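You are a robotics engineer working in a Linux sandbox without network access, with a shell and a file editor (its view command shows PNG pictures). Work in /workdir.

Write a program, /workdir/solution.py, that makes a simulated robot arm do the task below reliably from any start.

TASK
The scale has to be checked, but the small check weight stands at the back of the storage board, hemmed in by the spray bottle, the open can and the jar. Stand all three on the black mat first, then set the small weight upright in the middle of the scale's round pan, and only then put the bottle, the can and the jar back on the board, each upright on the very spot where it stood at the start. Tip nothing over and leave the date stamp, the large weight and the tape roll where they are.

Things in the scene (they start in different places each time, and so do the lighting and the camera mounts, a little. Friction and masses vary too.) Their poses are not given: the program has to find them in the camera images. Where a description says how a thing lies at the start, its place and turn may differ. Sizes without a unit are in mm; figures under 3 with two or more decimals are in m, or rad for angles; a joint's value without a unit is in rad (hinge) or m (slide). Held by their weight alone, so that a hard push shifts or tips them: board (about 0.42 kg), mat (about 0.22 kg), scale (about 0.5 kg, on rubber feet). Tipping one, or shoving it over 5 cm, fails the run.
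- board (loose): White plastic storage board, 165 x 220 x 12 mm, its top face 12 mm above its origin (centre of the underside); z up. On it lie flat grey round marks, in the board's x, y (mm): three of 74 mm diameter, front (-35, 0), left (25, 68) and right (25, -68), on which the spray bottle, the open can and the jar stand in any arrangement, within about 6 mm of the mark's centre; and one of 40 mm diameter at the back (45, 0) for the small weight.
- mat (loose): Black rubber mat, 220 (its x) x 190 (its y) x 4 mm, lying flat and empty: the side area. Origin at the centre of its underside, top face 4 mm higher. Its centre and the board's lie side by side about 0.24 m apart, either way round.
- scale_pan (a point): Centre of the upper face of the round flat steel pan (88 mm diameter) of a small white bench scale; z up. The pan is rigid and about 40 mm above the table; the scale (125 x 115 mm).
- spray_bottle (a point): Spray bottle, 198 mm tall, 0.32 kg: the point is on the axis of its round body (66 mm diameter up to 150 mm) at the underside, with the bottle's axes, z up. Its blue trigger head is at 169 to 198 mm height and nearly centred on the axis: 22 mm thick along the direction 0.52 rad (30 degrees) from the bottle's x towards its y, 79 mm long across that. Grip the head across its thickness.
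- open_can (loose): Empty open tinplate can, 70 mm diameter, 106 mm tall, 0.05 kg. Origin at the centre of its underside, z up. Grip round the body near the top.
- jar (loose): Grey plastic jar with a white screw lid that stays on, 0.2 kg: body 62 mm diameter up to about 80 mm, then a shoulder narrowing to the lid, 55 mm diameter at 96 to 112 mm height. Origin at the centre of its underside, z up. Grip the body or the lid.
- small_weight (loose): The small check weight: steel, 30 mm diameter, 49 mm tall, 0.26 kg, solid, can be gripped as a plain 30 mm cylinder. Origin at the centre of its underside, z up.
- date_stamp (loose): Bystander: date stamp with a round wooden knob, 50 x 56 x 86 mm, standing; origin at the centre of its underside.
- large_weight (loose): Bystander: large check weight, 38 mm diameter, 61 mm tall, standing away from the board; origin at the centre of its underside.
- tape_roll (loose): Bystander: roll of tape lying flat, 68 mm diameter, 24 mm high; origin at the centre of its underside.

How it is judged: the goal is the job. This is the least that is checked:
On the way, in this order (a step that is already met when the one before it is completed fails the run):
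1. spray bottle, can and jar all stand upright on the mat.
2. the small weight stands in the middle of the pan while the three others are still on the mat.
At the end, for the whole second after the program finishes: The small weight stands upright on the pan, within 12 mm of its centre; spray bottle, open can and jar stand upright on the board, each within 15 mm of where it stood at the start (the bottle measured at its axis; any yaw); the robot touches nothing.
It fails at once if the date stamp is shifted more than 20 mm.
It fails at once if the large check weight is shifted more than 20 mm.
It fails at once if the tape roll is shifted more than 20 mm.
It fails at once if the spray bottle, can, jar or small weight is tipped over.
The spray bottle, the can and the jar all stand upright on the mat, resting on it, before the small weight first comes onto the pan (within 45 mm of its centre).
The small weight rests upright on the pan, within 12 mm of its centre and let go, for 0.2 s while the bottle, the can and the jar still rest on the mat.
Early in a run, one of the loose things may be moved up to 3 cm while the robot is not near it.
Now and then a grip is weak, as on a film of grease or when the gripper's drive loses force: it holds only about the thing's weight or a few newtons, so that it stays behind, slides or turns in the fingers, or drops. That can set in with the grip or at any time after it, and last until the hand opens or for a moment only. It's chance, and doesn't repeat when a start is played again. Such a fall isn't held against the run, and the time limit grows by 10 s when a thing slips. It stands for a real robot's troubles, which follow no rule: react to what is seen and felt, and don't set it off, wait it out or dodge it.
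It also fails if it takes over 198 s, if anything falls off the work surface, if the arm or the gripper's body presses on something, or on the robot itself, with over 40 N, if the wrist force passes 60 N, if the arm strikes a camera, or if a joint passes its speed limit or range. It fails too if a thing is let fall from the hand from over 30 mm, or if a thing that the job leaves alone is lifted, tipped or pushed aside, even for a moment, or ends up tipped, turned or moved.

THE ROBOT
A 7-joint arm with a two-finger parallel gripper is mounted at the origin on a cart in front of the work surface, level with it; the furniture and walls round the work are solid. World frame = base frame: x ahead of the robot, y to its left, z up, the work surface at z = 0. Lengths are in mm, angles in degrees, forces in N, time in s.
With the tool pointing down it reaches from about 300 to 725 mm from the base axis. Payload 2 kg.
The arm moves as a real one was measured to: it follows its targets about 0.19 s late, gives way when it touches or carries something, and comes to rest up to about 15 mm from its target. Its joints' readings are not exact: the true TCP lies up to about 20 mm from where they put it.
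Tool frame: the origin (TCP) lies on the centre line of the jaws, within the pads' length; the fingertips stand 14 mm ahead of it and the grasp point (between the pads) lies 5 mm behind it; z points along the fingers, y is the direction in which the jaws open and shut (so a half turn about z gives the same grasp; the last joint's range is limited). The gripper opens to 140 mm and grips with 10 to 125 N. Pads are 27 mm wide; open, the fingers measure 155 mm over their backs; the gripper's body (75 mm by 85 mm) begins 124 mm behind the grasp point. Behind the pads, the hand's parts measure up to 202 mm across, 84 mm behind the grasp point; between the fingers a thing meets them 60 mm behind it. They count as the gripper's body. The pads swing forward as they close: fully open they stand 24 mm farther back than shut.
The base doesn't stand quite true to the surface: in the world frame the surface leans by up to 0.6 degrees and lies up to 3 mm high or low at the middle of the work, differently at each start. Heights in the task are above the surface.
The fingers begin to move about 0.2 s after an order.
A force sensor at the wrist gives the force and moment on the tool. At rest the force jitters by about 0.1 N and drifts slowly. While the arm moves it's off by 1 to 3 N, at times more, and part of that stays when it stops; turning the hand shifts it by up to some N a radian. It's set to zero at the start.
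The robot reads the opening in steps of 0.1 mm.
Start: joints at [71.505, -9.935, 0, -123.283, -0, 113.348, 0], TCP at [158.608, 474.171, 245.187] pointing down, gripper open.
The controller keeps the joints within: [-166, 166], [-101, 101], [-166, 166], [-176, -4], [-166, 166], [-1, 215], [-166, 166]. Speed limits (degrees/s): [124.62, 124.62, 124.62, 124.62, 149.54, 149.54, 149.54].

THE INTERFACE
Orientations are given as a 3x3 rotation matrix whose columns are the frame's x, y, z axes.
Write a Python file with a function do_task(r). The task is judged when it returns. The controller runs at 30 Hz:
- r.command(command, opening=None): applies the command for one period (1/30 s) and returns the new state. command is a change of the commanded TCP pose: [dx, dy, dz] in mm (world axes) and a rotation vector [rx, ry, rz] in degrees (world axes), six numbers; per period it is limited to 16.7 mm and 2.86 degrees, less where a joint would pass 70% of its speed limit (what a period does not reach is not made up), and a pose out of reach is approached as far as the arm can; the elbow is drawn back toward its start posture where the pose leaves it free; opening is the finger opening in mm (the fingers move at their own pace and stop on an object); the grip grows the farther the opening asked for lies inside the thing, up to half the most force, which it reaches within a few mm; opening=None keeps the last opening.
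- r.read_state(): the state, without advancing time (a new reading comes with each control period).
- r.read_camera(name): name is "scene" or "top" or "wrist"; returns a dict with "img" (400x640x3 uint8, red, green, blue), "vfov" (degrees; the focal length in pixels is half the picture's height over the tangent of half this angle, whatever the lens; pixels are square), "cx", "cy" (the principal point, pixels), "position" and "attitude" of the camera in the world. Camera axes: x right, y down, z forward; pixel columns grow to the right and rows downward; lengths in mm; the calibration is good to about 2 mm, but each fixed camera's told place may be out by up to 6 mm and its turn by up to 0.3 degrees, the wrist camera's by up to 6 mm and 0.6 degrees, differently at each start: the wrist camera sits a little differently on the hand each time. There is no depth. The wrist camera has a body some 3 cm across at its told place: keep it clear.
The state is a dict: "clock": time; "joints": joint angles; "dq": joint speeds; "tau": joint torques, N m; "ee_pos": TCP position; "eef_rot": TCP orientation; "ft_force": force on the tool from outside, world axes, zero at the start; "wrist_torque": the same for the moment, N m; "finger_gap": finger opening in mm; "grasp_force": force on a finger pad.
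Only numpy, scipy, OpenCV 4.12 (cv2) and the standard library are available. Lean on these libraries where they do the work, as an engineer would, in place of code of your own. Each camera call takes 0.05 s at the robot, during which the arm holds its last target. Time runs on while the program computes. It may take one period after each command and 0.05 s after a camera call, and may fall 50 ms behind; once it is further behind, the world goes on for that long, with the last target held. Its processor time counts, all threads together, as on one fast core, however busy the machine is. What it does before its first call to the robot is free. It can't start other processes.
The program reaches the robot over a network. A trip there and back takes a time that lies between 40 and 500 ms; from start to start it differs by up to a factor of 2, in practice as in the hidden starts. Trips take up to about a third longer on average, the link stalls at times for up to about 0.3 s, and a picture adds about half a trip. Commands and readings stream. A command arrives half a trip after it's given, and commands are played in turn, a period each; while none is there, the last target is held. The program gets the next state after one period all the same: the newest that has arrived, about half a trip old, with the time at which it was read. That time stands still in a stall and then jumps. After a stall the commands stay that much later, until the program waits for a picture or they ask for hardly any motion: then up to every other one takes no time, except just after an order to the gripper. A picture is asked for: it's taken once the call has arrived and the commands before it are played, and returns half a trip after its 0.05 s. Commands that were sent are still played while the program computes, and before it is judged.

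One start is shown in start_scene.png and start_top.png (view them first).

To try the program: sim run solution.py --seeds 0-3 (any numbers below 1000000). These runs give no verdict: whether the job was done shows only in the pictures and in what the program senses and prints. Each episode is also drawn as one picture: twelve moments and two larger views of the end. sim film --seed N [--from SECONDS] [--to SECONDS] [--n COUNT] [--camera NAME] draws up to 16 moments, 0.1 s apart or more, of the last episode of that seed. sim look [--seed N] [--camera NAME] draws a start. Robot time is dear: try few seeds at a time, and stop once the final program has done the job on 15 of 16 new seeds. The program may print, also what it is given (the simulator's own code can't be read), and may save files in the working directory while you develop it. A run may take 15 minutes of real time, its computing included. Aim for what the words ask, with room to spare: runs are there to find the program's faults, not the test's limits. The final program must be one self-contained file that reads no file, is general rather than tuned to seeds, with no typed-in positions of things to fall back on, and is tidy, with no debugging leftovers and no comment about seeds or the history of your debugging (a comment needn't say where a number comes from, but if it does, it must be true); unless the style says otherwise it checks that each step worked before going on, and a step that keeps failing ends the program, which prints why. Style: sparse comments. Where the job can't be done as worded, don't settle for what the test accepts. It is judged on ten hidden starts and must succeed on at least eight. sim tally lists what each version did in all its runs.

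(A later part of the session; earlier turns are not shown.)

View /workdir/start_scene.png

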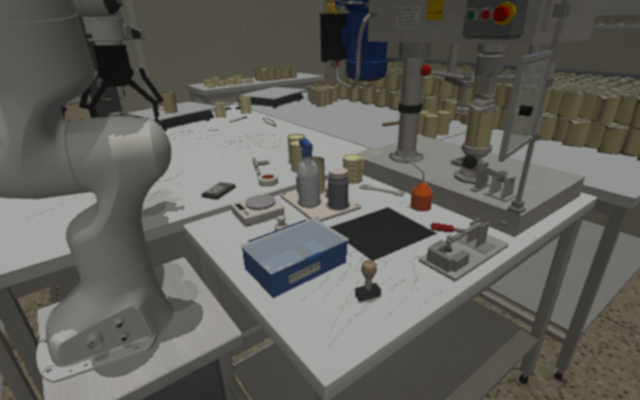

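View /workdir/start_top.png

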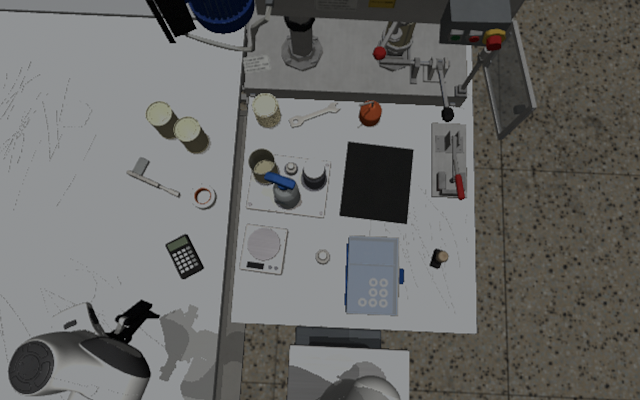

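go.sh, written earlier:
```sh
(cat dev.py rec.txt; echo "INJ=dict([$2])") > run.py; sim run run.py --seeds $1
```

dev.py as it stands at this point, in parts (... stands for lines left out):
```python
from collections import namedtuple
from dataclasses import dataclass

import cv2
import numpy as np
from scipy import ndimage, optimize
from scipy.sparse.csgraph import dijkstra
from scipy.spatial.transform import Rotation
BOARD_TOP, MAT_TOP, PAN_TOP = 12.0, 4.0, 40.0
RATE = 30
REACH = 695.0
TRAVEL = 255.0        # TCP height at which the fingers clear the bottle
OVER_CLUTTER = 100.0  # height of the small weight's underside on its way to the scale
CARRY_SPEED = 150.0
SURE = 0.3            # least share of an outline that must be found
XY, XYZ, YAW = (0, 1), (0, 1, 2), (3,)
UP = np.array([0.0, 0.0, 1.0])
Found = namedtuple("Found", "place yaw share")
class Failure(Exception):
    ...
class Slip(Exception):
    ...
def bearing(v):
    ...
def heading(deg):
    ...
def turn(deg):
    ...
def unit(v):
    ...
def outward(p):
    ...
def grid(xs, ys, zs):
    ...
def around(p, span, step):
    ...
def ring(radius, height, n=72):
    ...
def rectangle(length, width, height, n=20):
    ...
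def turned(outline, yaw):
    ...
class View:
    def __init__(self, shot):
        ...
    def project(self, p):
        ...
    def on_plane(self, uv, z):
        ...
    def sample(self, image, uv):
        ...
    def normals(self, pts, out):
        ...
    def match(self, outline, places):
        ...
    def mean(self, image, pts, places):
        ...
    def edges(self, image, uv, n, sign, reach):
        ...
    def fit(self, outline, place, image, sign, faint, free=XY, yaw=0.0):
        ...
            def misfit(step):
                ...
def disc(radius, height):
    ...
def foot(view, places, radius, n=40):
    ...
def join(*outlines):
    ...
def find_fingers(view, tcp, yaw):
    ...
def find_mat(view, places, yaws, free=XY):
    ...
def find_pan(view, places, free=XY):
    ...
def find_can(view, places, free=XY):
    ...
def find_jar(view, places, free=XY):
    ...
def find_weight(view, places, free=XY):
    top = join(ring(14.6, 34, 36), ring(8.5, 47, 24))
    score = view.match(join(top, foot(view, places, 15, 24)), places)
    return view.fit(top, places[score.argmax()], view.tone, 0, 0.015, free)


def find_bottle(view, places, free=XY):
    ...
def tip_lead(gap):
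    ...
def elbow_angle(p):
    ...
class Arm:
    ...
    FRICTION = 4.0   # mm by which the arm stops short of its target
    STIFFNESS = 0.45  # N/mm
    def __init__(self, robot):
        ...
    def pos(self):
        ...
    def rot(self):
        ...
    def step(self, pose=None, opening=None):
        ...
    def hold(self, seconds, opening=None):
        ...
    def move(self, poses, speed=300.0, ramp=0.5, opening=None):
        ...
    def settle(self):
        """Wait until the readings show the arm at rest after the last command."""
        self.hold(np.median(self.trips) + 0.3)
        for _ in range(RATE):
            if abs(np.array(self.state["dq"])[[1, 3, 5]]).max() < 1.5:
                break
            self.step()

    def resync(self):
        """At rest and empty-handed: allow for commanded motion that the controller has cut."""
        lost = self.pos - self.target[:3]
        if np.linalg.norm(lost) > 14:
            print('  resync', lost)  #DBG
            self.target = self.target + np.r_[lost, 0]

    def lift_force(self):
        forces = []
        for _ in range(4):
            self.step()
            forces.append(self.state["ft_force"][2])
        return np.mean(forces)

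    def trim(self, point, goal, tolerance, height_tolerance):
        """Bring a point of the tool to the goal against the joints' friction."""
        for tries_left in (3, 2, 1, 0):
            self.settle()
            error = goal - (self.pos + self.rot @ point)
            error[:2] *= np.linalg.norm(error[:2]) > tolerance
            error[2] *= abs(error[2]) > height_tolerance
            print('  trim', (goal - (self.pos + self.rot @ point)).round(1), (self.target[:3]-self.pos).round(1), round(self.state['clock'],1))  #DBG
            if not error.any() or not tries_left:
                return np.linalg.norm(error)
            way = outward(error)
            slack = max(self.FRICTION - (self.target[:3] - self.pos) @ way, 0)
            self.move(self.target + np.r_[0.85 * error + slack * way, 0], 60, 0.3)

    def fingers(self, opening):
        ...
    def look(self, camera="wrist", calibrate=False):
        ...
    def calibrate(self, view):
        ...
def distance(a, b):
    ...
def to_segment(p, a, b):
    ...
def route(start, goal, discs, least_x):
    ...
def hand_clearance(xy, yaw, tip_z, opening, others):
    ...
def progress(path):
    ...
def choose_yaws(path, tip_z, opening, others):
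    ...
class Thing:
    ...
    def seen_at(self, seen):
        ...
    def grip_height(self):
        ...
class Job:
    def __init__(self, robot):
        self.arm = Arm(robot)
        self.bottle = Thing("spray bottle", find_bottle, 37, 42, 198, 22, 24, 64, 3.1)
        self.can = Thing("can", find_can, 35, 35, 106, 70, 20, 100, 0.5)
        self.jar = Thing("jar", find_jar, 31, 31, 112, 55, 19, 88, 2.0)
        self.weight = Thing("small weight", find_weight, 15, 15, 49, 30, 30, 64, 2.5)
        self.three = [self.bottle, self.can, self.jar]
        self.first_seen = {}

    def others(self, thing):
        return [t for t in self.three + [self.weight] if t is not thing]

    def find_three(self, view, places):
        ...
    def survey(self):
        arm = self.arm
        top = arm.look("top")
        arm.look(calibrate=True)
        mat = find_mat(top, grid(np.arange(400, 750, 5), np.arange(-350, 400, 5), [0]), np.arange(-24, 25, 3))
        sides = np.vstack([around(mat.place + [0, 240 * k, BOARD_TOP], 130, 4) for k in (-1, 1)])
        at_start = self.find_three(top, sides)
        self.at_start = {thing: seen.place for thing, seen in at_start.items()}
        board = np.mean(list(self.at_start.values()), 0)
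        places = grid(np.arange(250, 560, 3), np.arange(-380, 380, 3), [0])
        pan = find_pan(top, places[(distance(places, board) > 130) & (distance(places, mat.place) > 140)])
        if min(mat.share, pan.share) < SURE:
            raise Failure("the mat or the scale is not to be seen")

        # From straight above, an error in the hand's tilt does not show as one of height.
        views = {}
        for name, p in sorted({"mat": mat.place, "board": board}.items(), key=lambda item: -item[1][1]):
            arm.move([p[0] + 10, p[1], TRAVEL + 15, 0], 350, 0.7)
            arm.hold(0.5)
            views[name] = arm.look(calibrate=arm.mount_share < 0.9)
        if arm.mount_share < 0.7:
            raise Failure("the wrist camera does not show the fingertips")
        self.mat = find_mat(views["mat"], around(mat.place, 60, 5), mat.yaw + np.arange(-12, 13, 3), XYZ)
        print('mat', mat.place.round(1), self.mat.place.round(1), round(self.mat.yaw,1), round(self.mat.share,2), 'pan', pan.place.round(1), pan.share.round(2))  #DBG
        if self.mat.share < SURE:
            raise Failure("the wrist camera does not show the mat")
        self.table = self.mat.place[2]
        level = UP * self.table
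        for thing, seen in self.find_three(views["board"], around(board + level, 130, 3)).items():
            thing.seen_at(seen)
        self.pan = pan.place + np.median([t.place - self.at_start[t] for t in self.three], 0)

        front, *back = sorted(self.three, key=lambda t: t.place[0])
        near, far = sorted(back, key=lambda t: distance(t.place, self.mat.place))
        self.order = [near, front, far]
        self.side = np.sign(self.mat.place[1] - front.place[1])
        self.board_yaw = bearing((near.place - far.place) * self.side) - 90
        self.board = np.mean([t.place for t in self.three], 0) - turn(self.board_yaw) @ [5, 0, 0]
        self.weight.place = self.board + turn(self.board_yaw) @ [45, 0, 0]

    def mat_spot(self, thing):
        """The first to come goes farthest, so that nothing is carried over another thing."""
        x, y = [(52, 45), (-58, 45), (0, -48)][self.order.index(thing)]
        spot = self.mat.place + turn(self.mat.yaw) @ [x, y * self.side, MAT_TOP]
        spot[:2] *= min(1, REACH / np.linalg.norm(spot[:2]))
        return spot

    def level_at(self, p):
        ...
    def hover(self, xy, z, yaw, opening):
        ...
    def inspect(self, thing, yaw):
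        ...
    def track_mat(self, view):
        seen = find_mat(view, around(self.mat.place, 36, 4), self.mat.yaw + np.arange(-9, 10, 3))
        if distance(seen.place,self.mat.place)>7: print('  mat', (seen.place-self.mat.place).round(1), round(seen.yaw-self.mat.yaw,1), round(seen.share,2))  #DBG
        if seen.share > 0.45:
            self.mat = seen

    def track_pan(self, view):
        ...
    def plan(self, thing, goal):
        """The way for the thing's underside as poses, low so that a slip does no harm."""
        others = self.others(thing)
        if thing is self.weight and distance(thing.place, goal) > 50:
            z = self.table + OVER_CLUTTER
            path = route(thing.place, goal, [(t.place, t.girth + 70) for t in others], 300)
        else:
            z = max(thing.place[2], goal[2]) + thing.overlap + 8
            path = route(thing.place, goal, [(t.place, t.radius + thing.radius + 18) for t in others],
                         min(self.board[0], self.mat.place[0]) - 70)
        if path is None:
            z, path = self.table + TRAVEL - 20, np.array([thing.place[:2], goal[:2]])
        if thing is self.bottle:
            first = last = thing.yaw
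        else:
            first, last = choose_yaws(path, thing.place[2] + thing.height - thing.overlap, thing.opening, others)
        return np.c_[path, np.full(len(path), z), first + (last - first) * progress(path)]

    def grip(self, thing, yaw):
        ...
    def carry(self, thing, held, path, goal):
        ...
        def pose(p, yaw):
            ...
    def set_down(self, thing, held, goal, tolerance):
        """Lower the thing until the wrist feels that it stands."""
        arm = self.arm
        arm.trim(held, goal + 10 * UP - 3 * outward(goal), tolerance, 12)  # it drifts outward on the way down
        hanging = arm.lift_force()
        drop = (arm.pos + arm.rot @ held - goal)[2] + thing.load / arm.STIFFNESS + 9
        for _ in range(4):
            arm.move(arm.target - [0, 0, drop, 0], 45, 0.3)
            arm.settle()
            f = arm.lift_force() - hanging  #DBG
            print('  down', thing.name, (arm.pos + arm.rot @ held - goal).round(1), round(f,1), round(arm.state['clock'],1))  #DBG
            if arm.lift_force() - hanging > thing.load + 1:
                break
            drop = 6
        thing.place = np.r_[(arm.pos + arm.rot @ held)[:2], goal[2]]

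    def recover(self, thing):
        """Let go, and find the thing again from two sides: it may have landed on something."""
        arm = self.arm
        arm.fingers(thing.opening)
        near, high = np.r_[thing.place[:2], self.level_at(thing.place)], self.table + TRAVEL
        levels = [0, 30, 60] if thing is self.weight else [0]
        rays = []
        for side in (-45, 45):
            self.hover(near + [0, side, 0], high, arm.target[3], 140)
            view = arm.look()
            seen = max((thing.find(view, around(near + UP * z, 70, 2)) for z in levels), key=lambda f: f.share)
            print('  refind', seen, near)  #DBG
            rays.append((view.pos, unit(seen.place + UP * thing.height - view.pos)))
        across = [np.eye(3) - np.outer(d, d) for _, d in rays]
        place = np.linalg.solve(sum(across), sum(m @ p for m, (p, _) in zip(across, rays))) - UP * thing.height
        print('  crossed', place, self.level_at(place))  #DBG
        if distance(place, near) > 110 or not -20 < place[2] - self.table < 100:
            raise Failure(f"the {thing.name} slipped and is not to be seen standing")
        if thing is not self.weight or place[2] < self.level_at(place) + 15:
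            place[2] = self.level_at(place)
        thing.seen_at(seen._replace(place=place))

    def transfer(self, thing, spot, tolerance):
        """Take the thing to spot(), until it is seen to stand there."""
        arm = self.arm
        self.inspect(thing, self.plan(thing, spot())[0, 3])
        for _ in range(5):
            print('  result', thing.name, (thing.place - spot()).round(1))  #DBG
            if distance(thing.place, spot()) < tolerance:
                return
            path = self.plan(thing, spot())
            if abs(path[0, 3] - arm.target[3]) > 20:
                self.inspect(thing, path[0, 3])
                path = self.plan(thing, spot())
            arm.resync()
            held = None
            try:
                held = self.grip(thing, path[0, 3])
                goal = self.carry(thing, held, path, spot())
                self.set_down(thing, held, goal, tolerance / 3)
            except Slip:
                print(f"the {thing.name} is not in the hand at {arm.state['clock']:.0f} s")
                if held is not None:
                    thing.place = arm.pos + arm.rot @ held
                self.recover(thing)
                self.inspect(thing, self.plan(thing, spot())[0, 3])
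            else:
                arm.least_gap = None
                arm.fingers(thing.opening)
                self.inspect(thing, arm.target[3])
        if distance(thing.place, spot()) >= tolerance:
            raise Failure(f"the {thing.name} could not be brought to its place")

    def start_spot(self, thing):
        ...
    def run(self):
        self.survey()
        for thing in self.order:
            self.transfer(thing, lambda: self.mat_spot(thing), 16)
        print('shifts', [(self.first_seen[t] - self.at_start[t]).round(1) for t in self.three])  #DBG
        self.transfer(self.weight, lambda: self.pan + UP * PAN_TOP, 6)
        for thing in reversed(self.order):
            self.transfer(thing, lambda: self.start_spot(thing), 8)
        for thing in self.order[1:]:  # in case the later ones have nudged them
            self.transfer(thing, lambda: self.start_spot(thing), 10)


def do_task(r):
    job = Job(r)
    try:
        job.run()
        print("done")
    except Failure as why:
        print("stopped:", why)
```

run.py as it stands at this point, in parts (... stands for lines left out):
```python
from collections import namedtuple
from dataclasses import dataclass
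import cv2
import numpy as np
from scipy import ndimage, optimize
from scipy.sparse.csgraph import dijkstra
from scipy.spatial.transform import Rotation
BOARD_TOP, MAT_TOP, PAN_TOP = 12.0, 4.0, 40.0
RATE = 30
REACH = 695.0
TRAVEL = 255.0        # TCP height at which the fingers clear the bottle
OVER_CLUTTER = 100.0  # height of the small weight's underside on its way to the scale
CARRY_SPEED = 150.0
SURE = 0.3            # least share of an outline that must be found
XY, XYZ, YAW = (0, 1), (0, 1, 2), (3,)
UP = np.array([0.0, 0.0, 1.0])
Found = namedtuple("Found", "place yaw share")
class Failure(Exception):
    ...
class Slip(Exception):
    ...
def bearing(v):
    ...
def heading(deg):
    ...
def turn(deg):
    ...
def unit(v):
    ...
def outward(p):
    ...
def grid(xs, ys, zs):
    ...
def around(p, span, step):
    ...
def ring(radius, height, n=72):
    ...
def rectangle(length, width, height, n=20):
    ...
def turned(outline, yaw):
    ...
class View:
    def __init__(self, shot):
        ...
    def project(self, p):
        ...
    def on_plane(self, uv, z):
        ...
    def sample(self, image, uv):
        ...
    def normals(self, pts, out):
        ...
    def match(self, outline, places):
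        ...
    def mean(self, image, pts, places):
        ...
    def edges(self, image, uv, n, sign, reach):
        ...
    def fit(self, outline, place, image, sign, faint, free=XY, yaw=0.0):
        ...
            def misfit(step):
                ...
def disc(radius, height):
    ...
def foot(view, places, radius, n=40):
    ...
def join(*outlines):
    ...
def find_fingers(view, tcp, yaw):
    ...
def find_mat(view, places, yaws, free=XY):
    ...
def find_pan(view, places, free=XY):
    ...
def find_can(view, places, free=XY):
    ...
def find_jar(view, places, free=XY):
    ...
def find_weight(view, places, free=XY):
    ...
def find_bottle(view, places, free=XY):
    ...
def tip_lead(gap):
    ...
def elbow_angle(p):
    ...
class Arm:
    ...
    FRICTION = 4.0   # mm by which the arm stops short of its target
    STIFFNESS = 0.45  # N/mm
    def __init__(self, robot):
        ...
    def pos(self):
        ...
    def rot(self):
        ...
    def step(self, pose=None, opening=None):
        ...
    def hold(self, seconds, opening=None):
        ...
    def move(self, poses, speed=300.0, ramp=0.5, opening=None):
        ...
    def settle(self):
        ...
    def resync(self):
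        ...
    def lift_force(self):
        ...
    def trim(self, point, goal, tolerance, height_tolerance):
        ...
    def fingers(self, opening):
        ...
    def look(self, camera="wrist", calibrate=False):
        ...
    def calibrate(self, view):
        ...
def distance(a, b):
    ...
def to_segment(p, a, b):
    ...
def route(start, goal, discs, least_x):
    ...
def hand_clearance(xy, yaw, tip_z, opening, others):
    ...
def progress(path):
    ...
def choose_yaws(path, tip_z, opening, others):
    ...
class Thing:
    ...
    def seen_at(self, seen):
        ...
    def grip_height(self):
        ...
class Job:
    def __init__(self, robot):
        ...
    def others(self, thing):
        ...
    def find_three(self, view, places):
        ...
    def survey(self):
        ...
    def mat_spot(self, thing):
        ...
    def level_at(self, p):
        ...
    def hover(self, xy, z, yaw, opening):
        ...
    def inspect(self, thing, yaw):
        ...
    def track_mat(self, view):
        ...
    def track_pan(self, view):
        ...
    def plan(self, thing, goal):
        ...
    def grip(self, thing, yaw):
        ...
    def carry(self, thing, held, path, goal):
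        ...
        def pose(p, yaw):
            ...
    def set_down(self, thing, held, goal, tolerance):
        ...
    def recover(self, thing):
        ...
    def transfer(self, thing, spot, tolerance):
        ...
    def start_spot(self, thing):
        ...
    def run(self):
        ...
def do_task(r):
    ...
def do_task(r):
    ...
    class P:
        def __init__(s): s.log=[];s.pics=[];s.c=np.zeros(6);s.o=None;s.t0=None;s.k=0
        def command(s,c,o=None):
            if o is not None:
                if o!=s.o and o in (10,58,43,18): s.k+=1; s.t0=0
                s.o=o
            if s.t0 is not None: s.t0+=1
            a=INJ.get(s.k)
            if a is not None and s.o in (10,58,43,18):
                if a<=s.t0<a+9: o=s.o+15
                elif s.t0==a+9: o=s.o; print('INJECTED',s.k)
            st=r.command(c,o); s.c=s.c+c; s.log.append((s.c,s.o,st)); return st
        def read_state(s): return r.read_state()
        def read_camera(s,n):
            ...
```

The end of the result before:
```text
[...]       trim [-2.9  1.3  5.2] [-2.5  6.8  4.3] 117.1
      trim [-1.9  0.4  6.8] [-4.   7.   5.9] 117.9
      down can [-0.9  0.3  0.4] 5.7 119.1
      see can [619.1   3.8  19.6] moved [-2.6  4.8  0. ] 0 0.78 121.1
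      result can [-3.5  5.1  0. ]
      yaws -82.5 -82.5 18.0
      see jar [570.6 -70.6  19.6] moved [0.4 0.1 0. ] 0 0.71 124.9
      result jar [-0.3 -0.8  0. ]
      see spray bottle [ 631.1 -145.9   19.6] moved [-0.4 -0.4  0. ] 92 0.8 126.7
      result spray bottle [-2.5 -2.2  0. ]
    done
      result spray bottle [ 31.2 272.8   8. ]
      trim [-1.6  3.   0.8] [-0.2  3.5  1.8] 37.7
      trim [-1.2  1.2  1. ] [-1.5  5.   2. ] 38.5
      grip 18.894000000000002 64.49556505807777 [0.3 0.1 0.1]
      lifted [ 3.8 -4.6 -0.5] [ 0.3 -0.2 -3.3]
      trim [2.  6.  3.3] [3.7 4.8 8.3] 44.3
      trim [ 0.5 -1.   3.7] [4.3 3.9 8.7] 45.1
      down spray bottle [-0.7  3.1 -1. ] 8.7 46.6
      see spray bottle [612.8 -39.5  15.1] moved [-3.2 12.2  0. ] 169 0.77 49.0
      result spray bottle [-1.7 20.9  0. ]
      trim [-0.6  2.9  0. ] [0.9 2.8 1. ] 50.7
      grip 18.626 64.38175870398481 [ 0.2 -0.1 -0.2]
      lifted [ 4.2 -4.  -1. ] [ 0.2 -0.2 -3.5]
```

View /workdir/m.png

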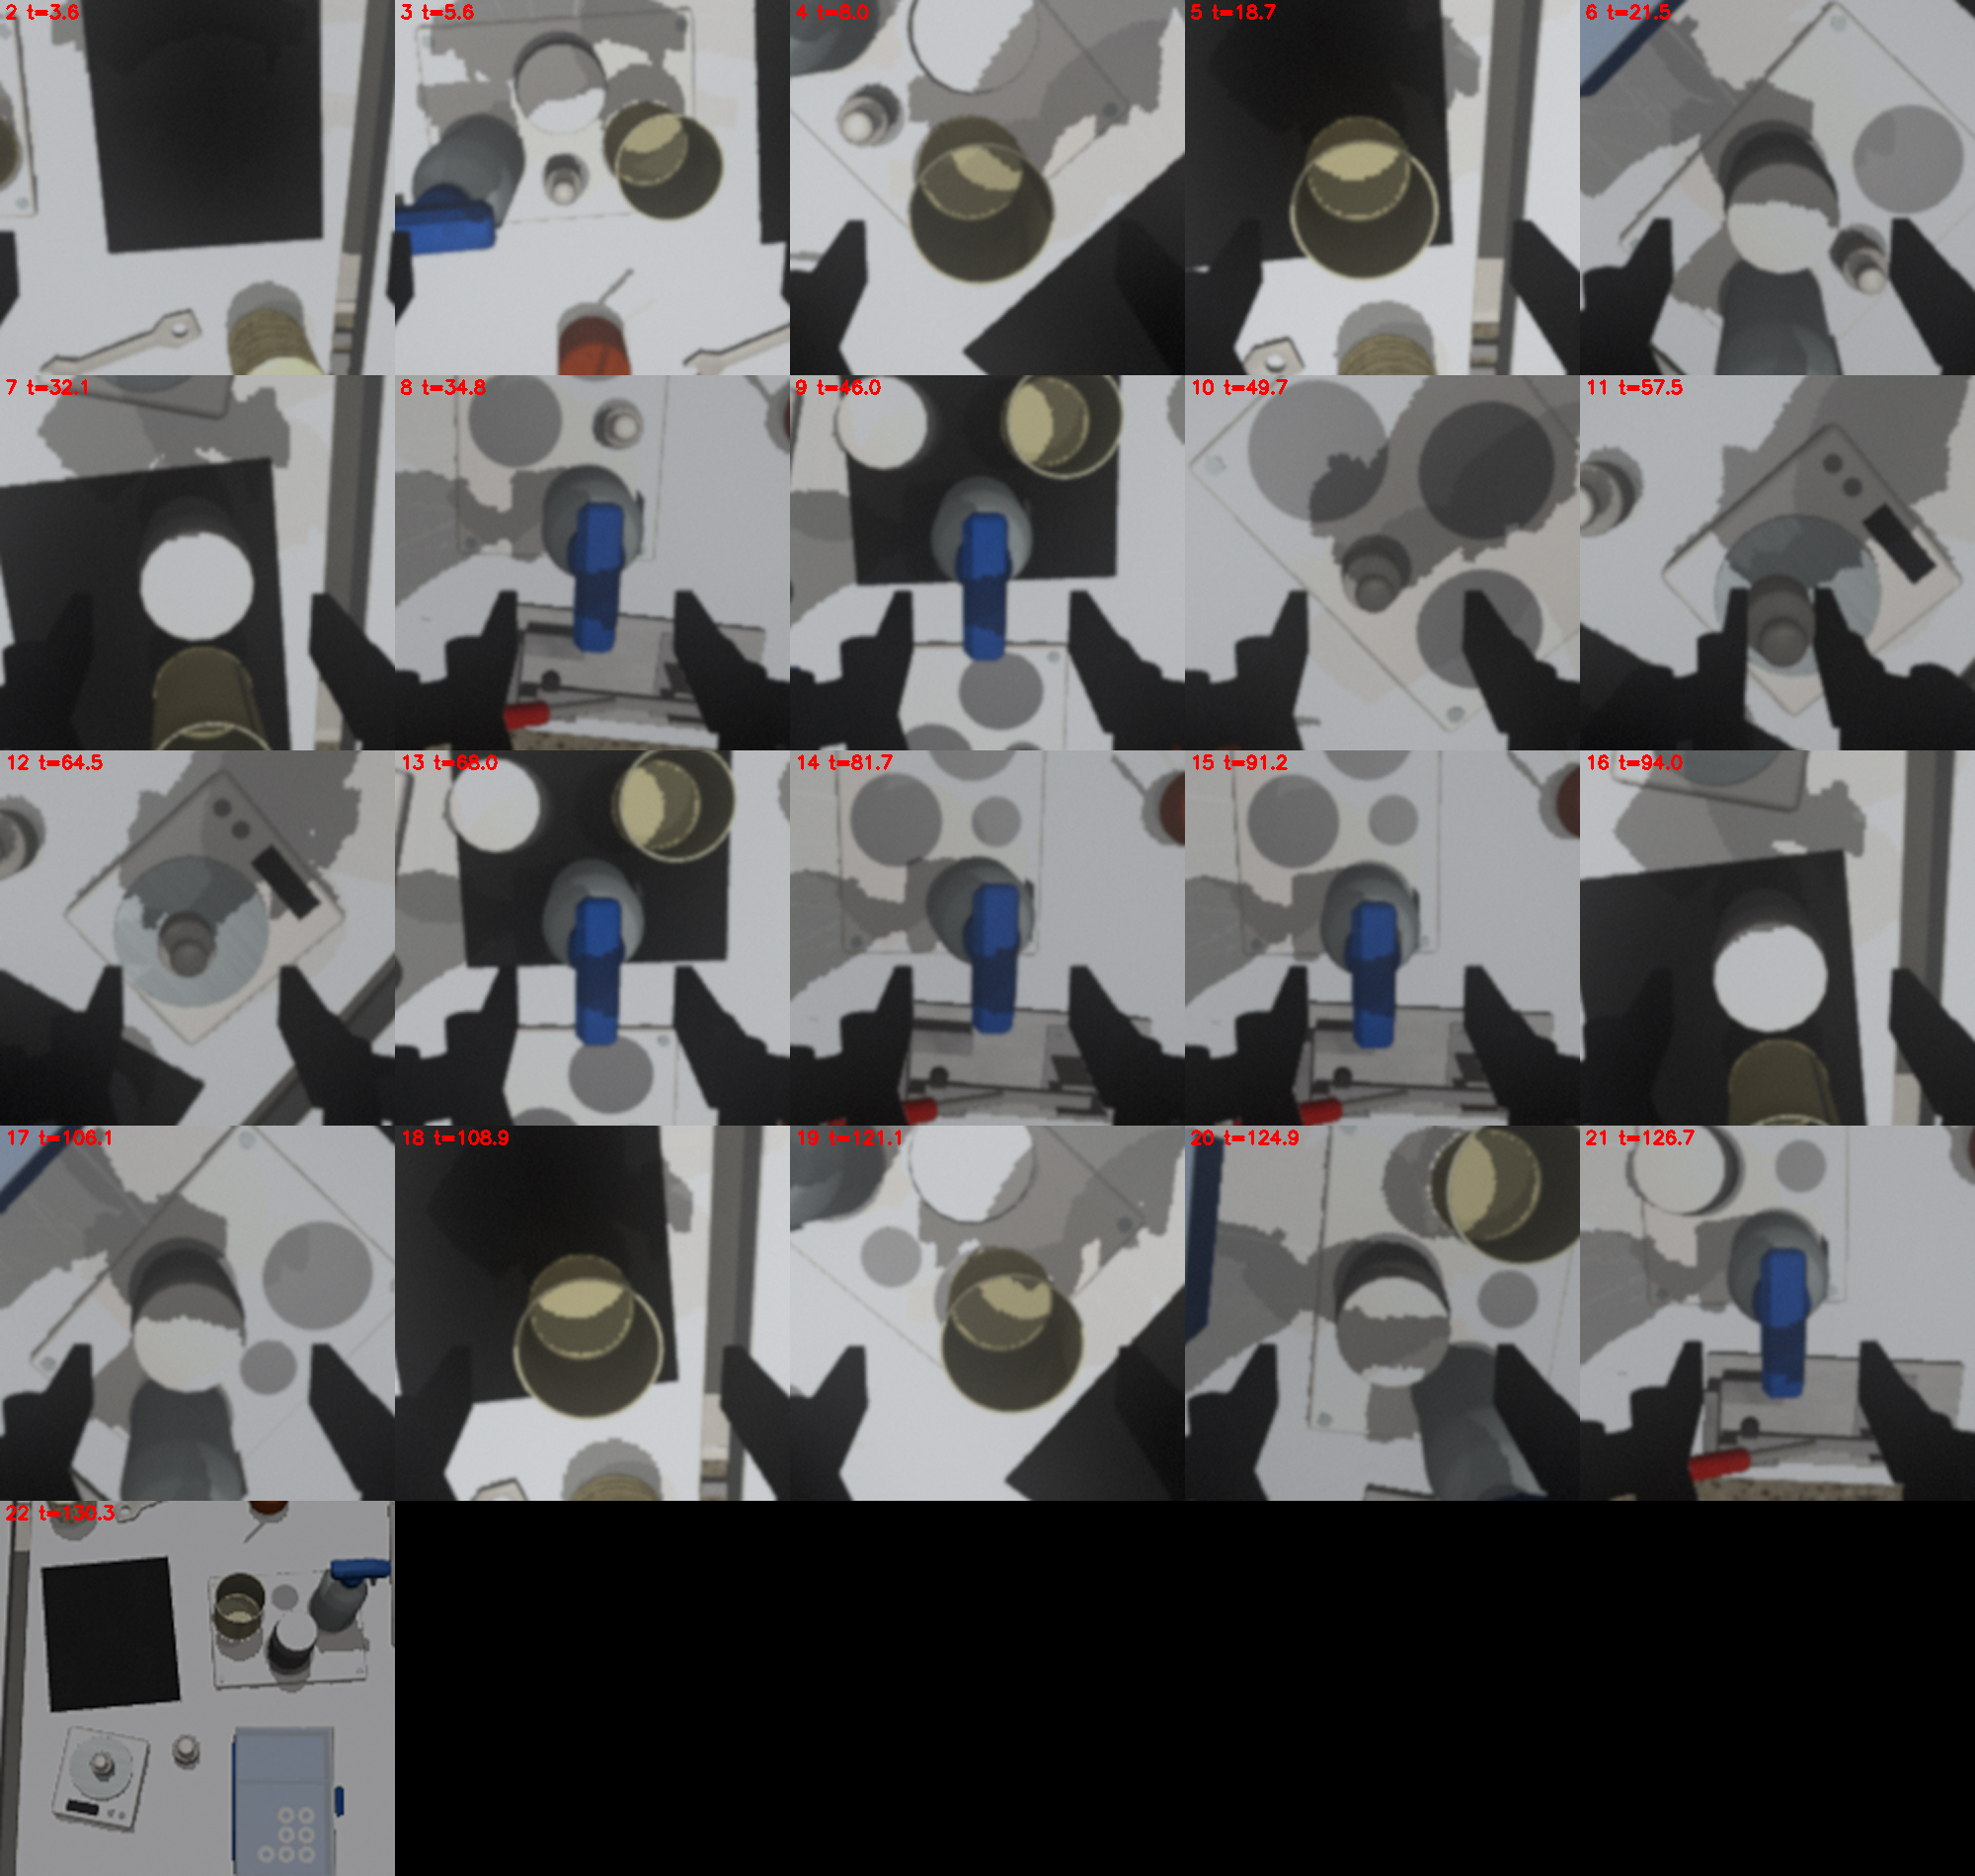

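```bash
cd /workdir; cat > t7.py <<'E'
import re,sys,numpy as np
np.set_printoptions(precision=1,suppress=True)
txt=''.join(open(f).read() for f in sys.argv[1:])
for blk in ('\n'+txt).split('\nseed ')[1:]:
    L=blk.split('\n'); D={}; y=''
    for i,l in enumerate(L):
        if 'yaws' in l: y=l.split()[1:3]
        m=re.match(r'\s+down (\D+) \[(.*?)\]',l)
        if m and 'see' in L[i+1]:
            D.setdefault(m[1],[]).append(f"{y if 'bottle' not in l else ''} dn{np.array(m[2].split(),float)[:2]} mv{np.array(re.search(r'moved .(.*?)\]',L[i+1])[1].split(),float)[:2]}")
    if D: print(L[0][:3])
    for k,v in sorted(D.items()): print('  ',k[:6],' | '.join(v))
E
python3 t7.py o2.txt
```

```text
5: 
   can ['0.0', '82.5'] dn[-3.1  1.1] mv[9.6 9.9] | ['82.5', '0.0'] dn[-6.6  4.6] mv[-7.7  2.3] | ['0.0', '0.0'] dn[0.  1.3] mv[ 1.5 -4. ]
   jar ['45.0', '0.0'] dn[0.9 2.5] mv[17.6  1.9] | ['0.0', '0.0'] dn[-1.1  0.6] mv[0.9 2.4] | ['0.0', '45.0'] dn[-8.1  0.6] mv[-12.9 -13. ] | ['60.0', '45.0'] dn[-1.1 -1.6] mv[ 0.7 -2.2]
   small  ['0.0', '0.0'] dn[-4.1  1.7] mv[-0.2 -2. ]
   spray   dn[-1.4  3.9] mv[17.9  9.7] |  dn[2.9 1.3] mv[6.3 4.4] |  dn[-2.7  2.2] mv[-28.4 -11.3] |  dn[-0.6 -1.9] mv[-0.2  0.1]
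6: 
   can ['45.0', '0.0'] dn[ 0.8 -1.1] mv[ 1.3 -3.4] | ['0.0', '45.0'] dn[-0.  -1.5] mv[0.6 3. ]
   jar ['-52.5', '0.0'] dn[0.3 1.3] mv[1.1 1.7] | ['0.0', '-52.5'] dn[-1.2  0.9] mv[-4.6 -3.8]
   small  ['0.0', '0.0'] dn[ 0.2 -0.1] mv[ 0.8 -0.9]
   spray   dn[-0.7  3.1] mv[-3.2 12.2] |  dn[-1.   2.5] mv[ 5.9 -2.2] |  dn[ 1.3 -2.4] mv[0.9 1.4]
7: 
   can ['37.5', '0.0'] dn[-2.4  1.6] mv[ 2.4 -5. ] | ['0.0', '37.5'] dn[-2.5  0.2] mv[-3.4  5.5] | ['45.0', '37.5'] dn[0.8 0.8] mv[ 0.7 -0. ]
   jar ['0.0', '-82.5'] dn[-5.8  0. ] mv[-2.4 -5. ] | ['-82.5', '0.0'] dn[-2.  -0.4] mv[-3.9  5.1]
   small  ['0.0', '0.0'] dn[ 1.7 -1.3] mv[-2.4 -2.4] | ['0.0', '0.0'] dn[-0.4  1.1] mv[ 0.6 -1.8]
   spray   dn[-4.1  0.4] mv[-2.2 -4.9] |  dn[-3.4 -2.3] mv[ 0.4 -1.3] |  dn[ 0.1 -0.3] mv[2.6 2.1]
8: 
   can ['-37.5', '0.0'] dn[0.3 2.2] mv[2.1 1.1] | ['0.0', '-30.0'] dn[-1.5 -1.7] mv[-0.3 -2.6]
   jar ['0.0', '75.0'] dn[-2.5 -2.8] mv[-4.5  3.8] | ['75.0', '0.0'] dn[-2.5 -2.5] mv[-1.  -3.9]
   small  ['-60.0', '-15.0'] dn[ 2.5 -0.1] mv[-1.4 -0.3]
   spray   dn[-0.   4.2] mv[ 0.3 -0.8] |  dn[ 1.2 -1.4] mv[-2.5  2.6]
9: 
   can ['52.5', '0.0'] dn[-2.5  1.1] mv[ 0.8 -3.8] | ['0.0', '45.0'] dn[-0.9  0.3] mv[-2.6  4.8]
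   jar ['-45.0', '0.0'] dn[-1.1 -1.3] mv[1.5 0.3] | ['0.0', '-45.0'] dn[-0.9  1.1] mv[ 0.2 -2. ]
   small  ['52.5', '37.5'] dn[-0.5 -1.6] mv[ 2.6 -1.8]
   spray   dn[-4.9 -0.9] mv[ 0.6 -0.7] |  dn[1.6 3.1] mv[7.  6.2] |  dn[-1.5  1.9] mv[-0.6 -3.7]
10:
   can ['-52.5', '0.0'] dn[0.8 1.9] mv[0.8 1.5] | ['0.0', '-52.5'] dn[0.2 0.7] mv[-2.9 -4.5]
   jar ['0.0', '-90.0'] dn[-2.5  1.2] mv[ 2.  -2.8] | ['90.0', '0.0'] dn[-3.1 -3.4] mv[-3.  -3.5] | ['0.0', '0.0'] dn[-0.3 -1. ] mv[0.3 3.4]
   small  ['0.0', '0.0'] dn[ 0.3 -0.5] mv[ 0.7 -1.5]
   spray   dn[-2.3 -2.1] mv[0.3 2.1] |  dn[-0.3 -2.1] mv[-0.  -0.8]
11:
   can ['22.5', '-7.5'] dn[ 1.2 -0.4] mv[ 1.2 -3.9] | ['-15.0', '22.5'] dn[ 0.3 -2.2] mv[2.2 1.1]
   jar ['0.0', '-75.0'] dn[-2.1  3.1] mv[ 2.2 -0.2] | ['-75.0', '0.0'] dn[-0.5 -2.7] mv[0.2 4.7]
   small  ['0.0', '0.0'] dn[-0.7 -0.6] mv[ 0.3 -0.5]
   spray   dn[0.2 4. ] mv[ 4.  -1.9]
12:
   can ['0.0', '67.5'] dn[0.4 0.2] mv[2.4 1.7]
   jar ['-30.0', '7.5'] dn[ 0.2 -1.9] mv[1.4 1.2]
   spray   dn[-1.9 -0.2] mv[-0.7 -1.5]
```

```bash
cd /workdir; python3 - <<'E'
s=open('dev.py').read()
def rep(a,b):
    global s
    assert s.count(a)>=1,a
    s=s.replace(a,b)
def between(a,b,new):
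    global s
    i=s.index(a); j=s.index(b,i); s=s[:i]+new+s[j:]
between("    def resync","    def lift_force","")
rep("            arm.resync()\n","")
rep("if not error.any() or not tries_left:","if not tries_left or not 0 < np.linalg.norm(error) < 22:  # farther off, it is blocked")
rep("    return view.fit(top, places[score.argmax()], view.tone, 0, 0.015, free)",
    "    seen = view.fit(top, places[score.argmax()], view.tone, 0, 0.015, free)\n    return seen._replace(share=score.max())")
rep('''        self.weight.place = self.board + turn(self.board_yaw) @ [45, 0, 0]
''','''
        # The weight is not always on its mark, and the bottle may hide the mark.
        self.weight.place = self.board + turn(self.board_yaw) @ [45, 0, 0]
        places = self.board_places()
        room = np.min([distance(places, t.place) - t.radius for t in self.three + [self.weight]], 0)
        seen = find_weight(views["board"], places[room > 17])
        print('stray', ((seen.place-self.board)@turn(self.board_yaw)).round(), seen.share)  #DBG
        if seen.share > 0.34:
            self.suspects = [replace(self.weight, place=seen.place)]

    def board_places(self):
        return self.board + grid(np.arange(-72, 73, 2), np.arange(-100, 101, 2), [0]) @ turn(self.board_yaw).T

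    def overview(self, height):
        self.hover(self.board, self.table + height, 0, 140)
        return self.arm.look()
''')
rep("import dataclass","import dataclass, replace")
rep("        self.first_seen = {}\n","        self.first_seen = {}\n        self.suspects = []\n")
rep("self.three + [self.weight] if t is not thing]","self.three + [self.weight] + self.suspects if t is not thing]")
between("        x, y = [(52, 45)","        spot[:2] *=",'''        back_row = max(self.first_seen.get(t, t.place)[0] for t in self.three)
        deepest = np.clip(back_row + 12 - self.mat.place[0], 15, 45)  # a machine overhangs the back
        x, y = [(deepest, 0), (-60, 50), (-60, -50)][self.order.index(thing)]
        spot = self.mat.place + turn(self.mat.yaw) @ [x, y * self.side, MAT_TOP]
''')
between("        if thing is self.weight and distance(thing.place, goal) > 50:","        if thing is self.bottle:\n",'''        if thing is self.weight and distance(thing.place, goal) > 50:
            heights, reach, least_x = [self.table + OVER_CLUTTER], 65, 300
        else:
            heights = [max(thing.place[2], goal[2]) + thing.overlap + 8]
            reach, least_x = thing.radius + 18, min(self.board[0], self.mat.place[0]) - 75
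        tops = [t.place[2] + t.height + 15 for t in others]
        for z in heights + sorted(top for top in tops if top > heights[0]):
            discs = [(t.place, reach + t.radius + 25 * (t is self.bottle and thing is self.weight))
                     for t, top in zip(others, tops) if top > z]
            path = route(thing.place, goal, discs, least_x)
            if path is not None:
                break
        print('  path', z.round(), path.round().tolist())  #DBG
''')
rep("        if seen.share > 0.45:\n","        from_above = distance(view.pos, seen.place) < 150\n        if seen.share > 0.45 and (from_above or distance(seen.place, self.mat.place) > 13):\n")
rep('''                arm.fingers(thing.opening)
                self.inspect(thing, arm.target[3])''','''                for opening in np.linspace(thing.width - 5, thing.width + 8, 20):  # slowly, or it rocks
                    arm.step(opening=opening)
                arm.fingers(thing.opening)
                self.inspect(thing, arm.target[3])''')
rep("arm.STIFFNESS + 9","arm.STIFFNESS + 7")
rep("hanging > thing.load + 1:","hanging > thing.load + 0.8:")
rep('''        for side in (-45, 45):
            self.hover(near + [0, side, 0], high''','''        for back in (80, -10):
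            self.hover(near - [back, 0, 0], high''')
rep('''        self.transfer(self.weight,''','''        if self.suspects:
            self.suspects = []
            self.weight.seen_at(find_weight(self.overview(130), self.board_places()))
        self.transfer(self.weight,''')
between("        for thing in self.order[1:]:","\n\ndef do_task",'''        view = self.overview(TRAVEL + 15)
        for thing in self.three:
            seen = thing.find(view, around(thing.place, 30, 2))
            print('  final', thing.name, (seen.place - self.start_spot(thing)).round(1), round(seen.share,2))  #DBG
            if seen.share < SURE or distance(seen.place, self.start_spot(thing)) > 11:
                self.transfer(thing, lambda: self.start_spot(thing), 9)
''')
open('dev.py','w').write(s)
E
sed -i 's/if o!=s.o and o in (10,58,43,18): s.k/if o!=s.o and isinstance(o,int) and o in (10,58,43,18): s.k/' rec.txt
cat > sm.sh <<'E'
grep -E "^seed .*:|peaks|CHECK|WEAK|TAG|not in|stopped|done|Error|stray|INJ|refind|crossed|final" $1 | cut -c1-210 | sed 's/forces smoothed.*limit//'
E
sh go.sh 11-12 > o3.txt; sh go.sh 124 >> o3.txt; sh go.sh 141 >> o3.txt; sh sm.sh o3.txt; python3 t7.py o3.txt; grep path o3.txt | uniq | head -70
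```

```text
seed 11: ran (116.32 s, 2.06 s of it while the program computed)
  peaks (): {'wrist_N': 10.83, 'joint_speed': 0.54}
    stray [60. 39.  0.] 0.24737536003885494
      final spray bottle [-2.3 -0.8  0. ] 0.55
      final can [ 4.4 -5.3  0. ] 0.76
      final jar [ 0.2 -2.1  0. ] 0.89
    done
    CHECK T=112 [(5.2, 0.95), (5.3, 0.99), (1.1, 0.73)] weight 13.1 0.34
    TAG 45423
seed 12: ran (129.16 s, 1.82 s of it while the program computed)
  peaks (): {'wrist_N': 9.34, 'joint_speed': 0.5}
    stray [-47.  69.   0.] 0.6360454620361163
      final spray bottle [-7.2 -8.5  0. ] 0.25
      final can [ 5.6 -1.2  0. ] 0.85
      final jar [-4.5 -2.5  0. ] 0.69
    done
    CHECK T=124 [(5.3, 0.95), (3.4, 0.65), (5.2, 0.77)] weight 2.7 0.53
    TAG 45282
seed 11 drawn, picture: /workdir/pics/film_19_11.png
seed 12 drawn, picture: /workdir/pics/film_19_12.png
seed 124: ran (127.78 s, 2.23 s of it while the program computed)
  peaks (): {'wrist_N': 11.6, 'joint_speed': 0.44}
    stray [-35. -82.   0.] 0.5909170705884516
    the small weight is not in the hand at 57 s
      refind Found(place=array([ 538.45727724, -156.56481752,   20.59613298]), yaw=np.float64(0.0), share=np.float64(0.5820914449845902)) [ 542.91869572 -152.16535774   20.59613298]
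      refind Found(place=array([ 538.55761944, -157.88764968,   20.59613298]), yaw=np.float64(0.0), share=np.float64(0.5945998058512344)) [ 542.91869572 -152.16535774   20.59613298]
      crossed [ 538.72637174 -157.17697891   19.7425618 ] 20.596132984231073
      final spray bottle [ 0.3  4.6 -0. ] 0.49
      final can [-3.7 -2.7  0. ] 0.69
      final jar [-0.7 -3.1  0. ] 0.6
    done
    WEAK 15 [(56.6, 7.8, 29.9), (56.6, 7.8, 29.9), (56.7, 7.6, 29.9), (56.8, 7.3, 29.9), (56.8, 6.9, 29.9), (56.9, 5.6, 29.9), (57.0, 4.8, 29.7), (57.0, 0.0, 20.8)]
    CHECK T=123 [(4.4, 0.77), (2.5, 0.64), (1.1, 0.73)] weight 6.9 0.52
    TAG 76795
seed 124 drawn, picture: /workdir/pics/film_20_124.png
seed 141: ran (117.32 s, 2.0 s of it while the program computed)
  peaks (): {'wrist_N': 8.5, 'joint_speed': 0.56}
    stray [-52. -76.   0.] 0.477034165367469
      final spray bottle [-4.5 -6.6  0. ] 0.38
      final can [ 3.4 -1.2  0. ] 0.6
      final jar [5.6 1.7 0. ] 0.99
    done
    WEAK 252 [(55.5, 37.8, 28.1), (56.9, 37.8, 28.1), (58.3, 37.8, 28.1), (59.7, 37.8, 28.1), (61.5, 37.8, 28.1), (62.9, 37.8, 28.1)]
    CHECK T=112 [(5.5, 0.93), (1.9, 0.94), (4.4, 1.0)] weight 21.7 0.26
    TAG 57367
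seed 141 drawn, picture: /workdir/pics/film_21_141.png
11:
   can ['15.0', '-7.5'] dn[ 1.4 -0.5] mv[-0. -2.] | ['-7.5', '15.0'] dn[ 0.  -1.8] mv[ 1.7 -2.4]
   jar ['0.0', '-52.5'] dn[-1.4 -1.8] mv[1.6 1.3] | ['-52.5', '0.0'] dn[-2.1 -2.8] mv[0.8 3.2]
   small  ['0.0', '0.0'] dn[-0.8 -0.7] mv[-0.  -0.1]
   spray   dn[-0.4  4.8] mv[ 1.5 -0.9] |  dn[-0.8 -3.1] mv[-1.4 -0.5]
12:
   can ['0.0', '45.0'] dn[0.5 1.8] mv[ 0.4 -1.8] | ['45.0', '0.0'] dn[-0.9  1. ] mv[ 5.2 -0.3]
   jar ['90.0', '-37.5'] dn[-1.9 -0.6] mv[-5.8 -4.6] | ['-30.0', '90.0'] dn[-1.3 -0.8] mv[-3.6  1.9]
   small  ['45.0', '0.0'] dn[-4.2  0.5] mv[-1.5 -3. ]
   spray   dn[-3.2  1.4] mv[-2.1 -2.7] |  dn[-0.2  1.1] mv[-1.3  2.5]
124
   can ['52.5', '0.0'] dn[-1.7  2.4] mv[ 0.4 -4.2] | ['0.0', '52.5'] dn[-1.9 -0. ] mv[-0.2  1.6]
   jar ['-45.0', '-7.5'] dn[-3.  -0.4] mv[ 0.5 -0.8] | ['-7.5', '-37.5'] dn[-0.3  0.5] mv[-0.9 -0.3]
   small  ['15.0', '22.5'] dn[ 1.8 -0.4] mv[4.  0.2]
   spray   dn[-3.1 -0.7] mv[1.4 0.6] |  dn[2.6 3.2] mv[-3.3 -2.1]
141
   can ['90.0', '-15.0'] dn[-1.2 -1.4] mv[-1.5 -5.1] | ['-15.0', '90.0'] dn[ 0.5 -0.2] mv[1.5 0.3]
   jar ['0.0', '45.0'] dn[-0.1  2.5] mv[-1.8  0.8] | ['52.5', '0.0'] dn[2.4 2.7] mv[ 1.1 -0.5]
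   small  ['0.0', '7.5'] dn[ 0.8 -0.1] mv[ 1.7 -0.6]
   spray   dn[-2.   1.5] mv[ 0.1 -2.2] |  dn[0.6 1.4] mv[1.6 2.2]
      path 54.0 [[644.0, 78.0], [674.0, -116.0]]
      path 54.0 [[646.0, 75.0], [674.0, -114.0]]
      path 50.0 [[598.0, 157.0], [572.0, -159.0]]
      path 50.0 [[596.0, 158.0], [572.0, -159.0]]
      path 49.0 [[662.0, 218.0], [621.0, 191.0], [605.0, 146.0], [579.0, -59.0]]
      path 49.0 [[661.0, 220.0], [621.0, 191.0], [605.0, 146.0], [579.0, -59.0]]
      path 110.0 [[675.0, 146.0], [396.0, 166.0]]
      path 110.0 [[673.0, 152.0], [396.0, 166.0]]
      path 49.0 [[579.0, -60.0], [661.0, 220.0]]
      path 50.0 [[573.0, -162.0], [596.0, 158.0]]
      path 54.0 [[675.0, -110.0], [646.0, 75.0]]
      path 57.0 [[604.0, 1.0], [620.0, 191.0]]
      path 57.0 [[608.0, 1.0], [620.0, 191.0]]
      path 89.0 [[547.0, -71.0], [528.0, 158.0], [528.0, 221.0], [552.0, 249.0]]
      path 89.0 [[547.0, -69.0], [528.0, 158.0], [528.0, 221.0], [552.0, 249.0]]
      path 89.0 [[597.0, -146.0], [538.0, 152.0]]
      path 89.0 [[595.0, -145.0], [532.0, 136.0]]
      path 113.0 [[532.0, 2.0], [406.0, -266.0]]
      path 113.0 [[531.0, 5.0], [406.0, -266.0]]
      path 113.0 [[531.0, 10.0], [406.0, -266.0]]
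      path 53.0 [[533.0, 136.0], [595.0, -145.0]]
      path 53.0 [[533.0, 135.0], [595.0, -145.0]]
      path 52.0 [[544.0, 243.0], [528.0, 221.0], [528.0, 158.0], [547.0, -69.0]]
      path 57.0 [[614.0, 190.0], [608.0, 1.0]]
      path 57.0 [[617.0, 191.0], [608.0, 1.0]]
      path 57.0 [[606.0, 5.0], [608.0, 1.0]]
      path 49.0 [[605.0, -5.0], [617.0, 175.0]]
      path 49.0 [[606.0, -3.0], [618.0, 175.0]]
      path 48.0 [[546.0, -75.0], [534.0, 143.0], [534.0, 204.0], [548.0, 219.0]]
      path 48.0 [[545.0, -73.0], [534.0, 143.0], [534.0, 204.0], [548.0, 219.0]]
      path 85.0 [[601.0, -132.0], [550.0, 119.0]]
      path 85.0 [[601.0, -134.0], [550.0, 119.0]]
      path 109.0 [[540.0, -149.0], [423.0, 74.0], [389.0, 172.0]]
      path 109.0 [[538.0, -153.0], [423.0, 74.0], [389.0, 172.0]]
      path 109.0 [[539.0, -157.0], [423.0, 74.0], [389.0, 172.0]]
      path 109.0 [[539.0, -154.0], [423.0, 74.0], [389.0, 172.0]]
      path 53.0 [[548.0, 119.0], [601.0, -134.0]]
      path 53.0 [[550.0, 120.0], [601.0, -134.0]]
      path 48.0 [[546.0, 218.0], [533.0, 204.0], [533.0, 143.0], [545.0, -73.0]]
      path 49.0 [[617.0, 174.0], [606.0, -3.0]]
      path 49.0 [[617.0, 173.0], [606.0, -3.0]]
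      path 60.0 [[610.0, 14.0], [622.0, 201.0]]
      path 60.0 [[614.0, 17.0], [626.0, 201.0]]
      path 56.0 [[550.0, -52.0], [528.0, 200.0], [539.0, 256.0]]
      path 56.0 [[548.0, -50.0], [528.0, 200.0], [539.0, 256.0]]
      path 92.0 [[601.0, -119.0], [530.0, 161.0]]
      path 92.0 [[600.0, -119.0], [526.0, 143.0]]
      path 116.0 [[523.0, -121.0], [375.0, 223.0]]
      path 116.0 [[518.0, -126.0], [375.0, 223.0]]
      path 55.0 [[524.0, 147.0], [600.0, -119.0]]
      path 56.0 [[537.0, 250.0], [528.0, 200.0], [548.0, -50.0]]
      path 56.0 [[537.0, 252.0], [528.0, 200.0], [548.0, -50.0]]
      path 60.0 [[624.0, 200.0], [614.0, 17.0]]
      path 60.0 [[626.0, 201.0], [614.0, 17.0]]
```

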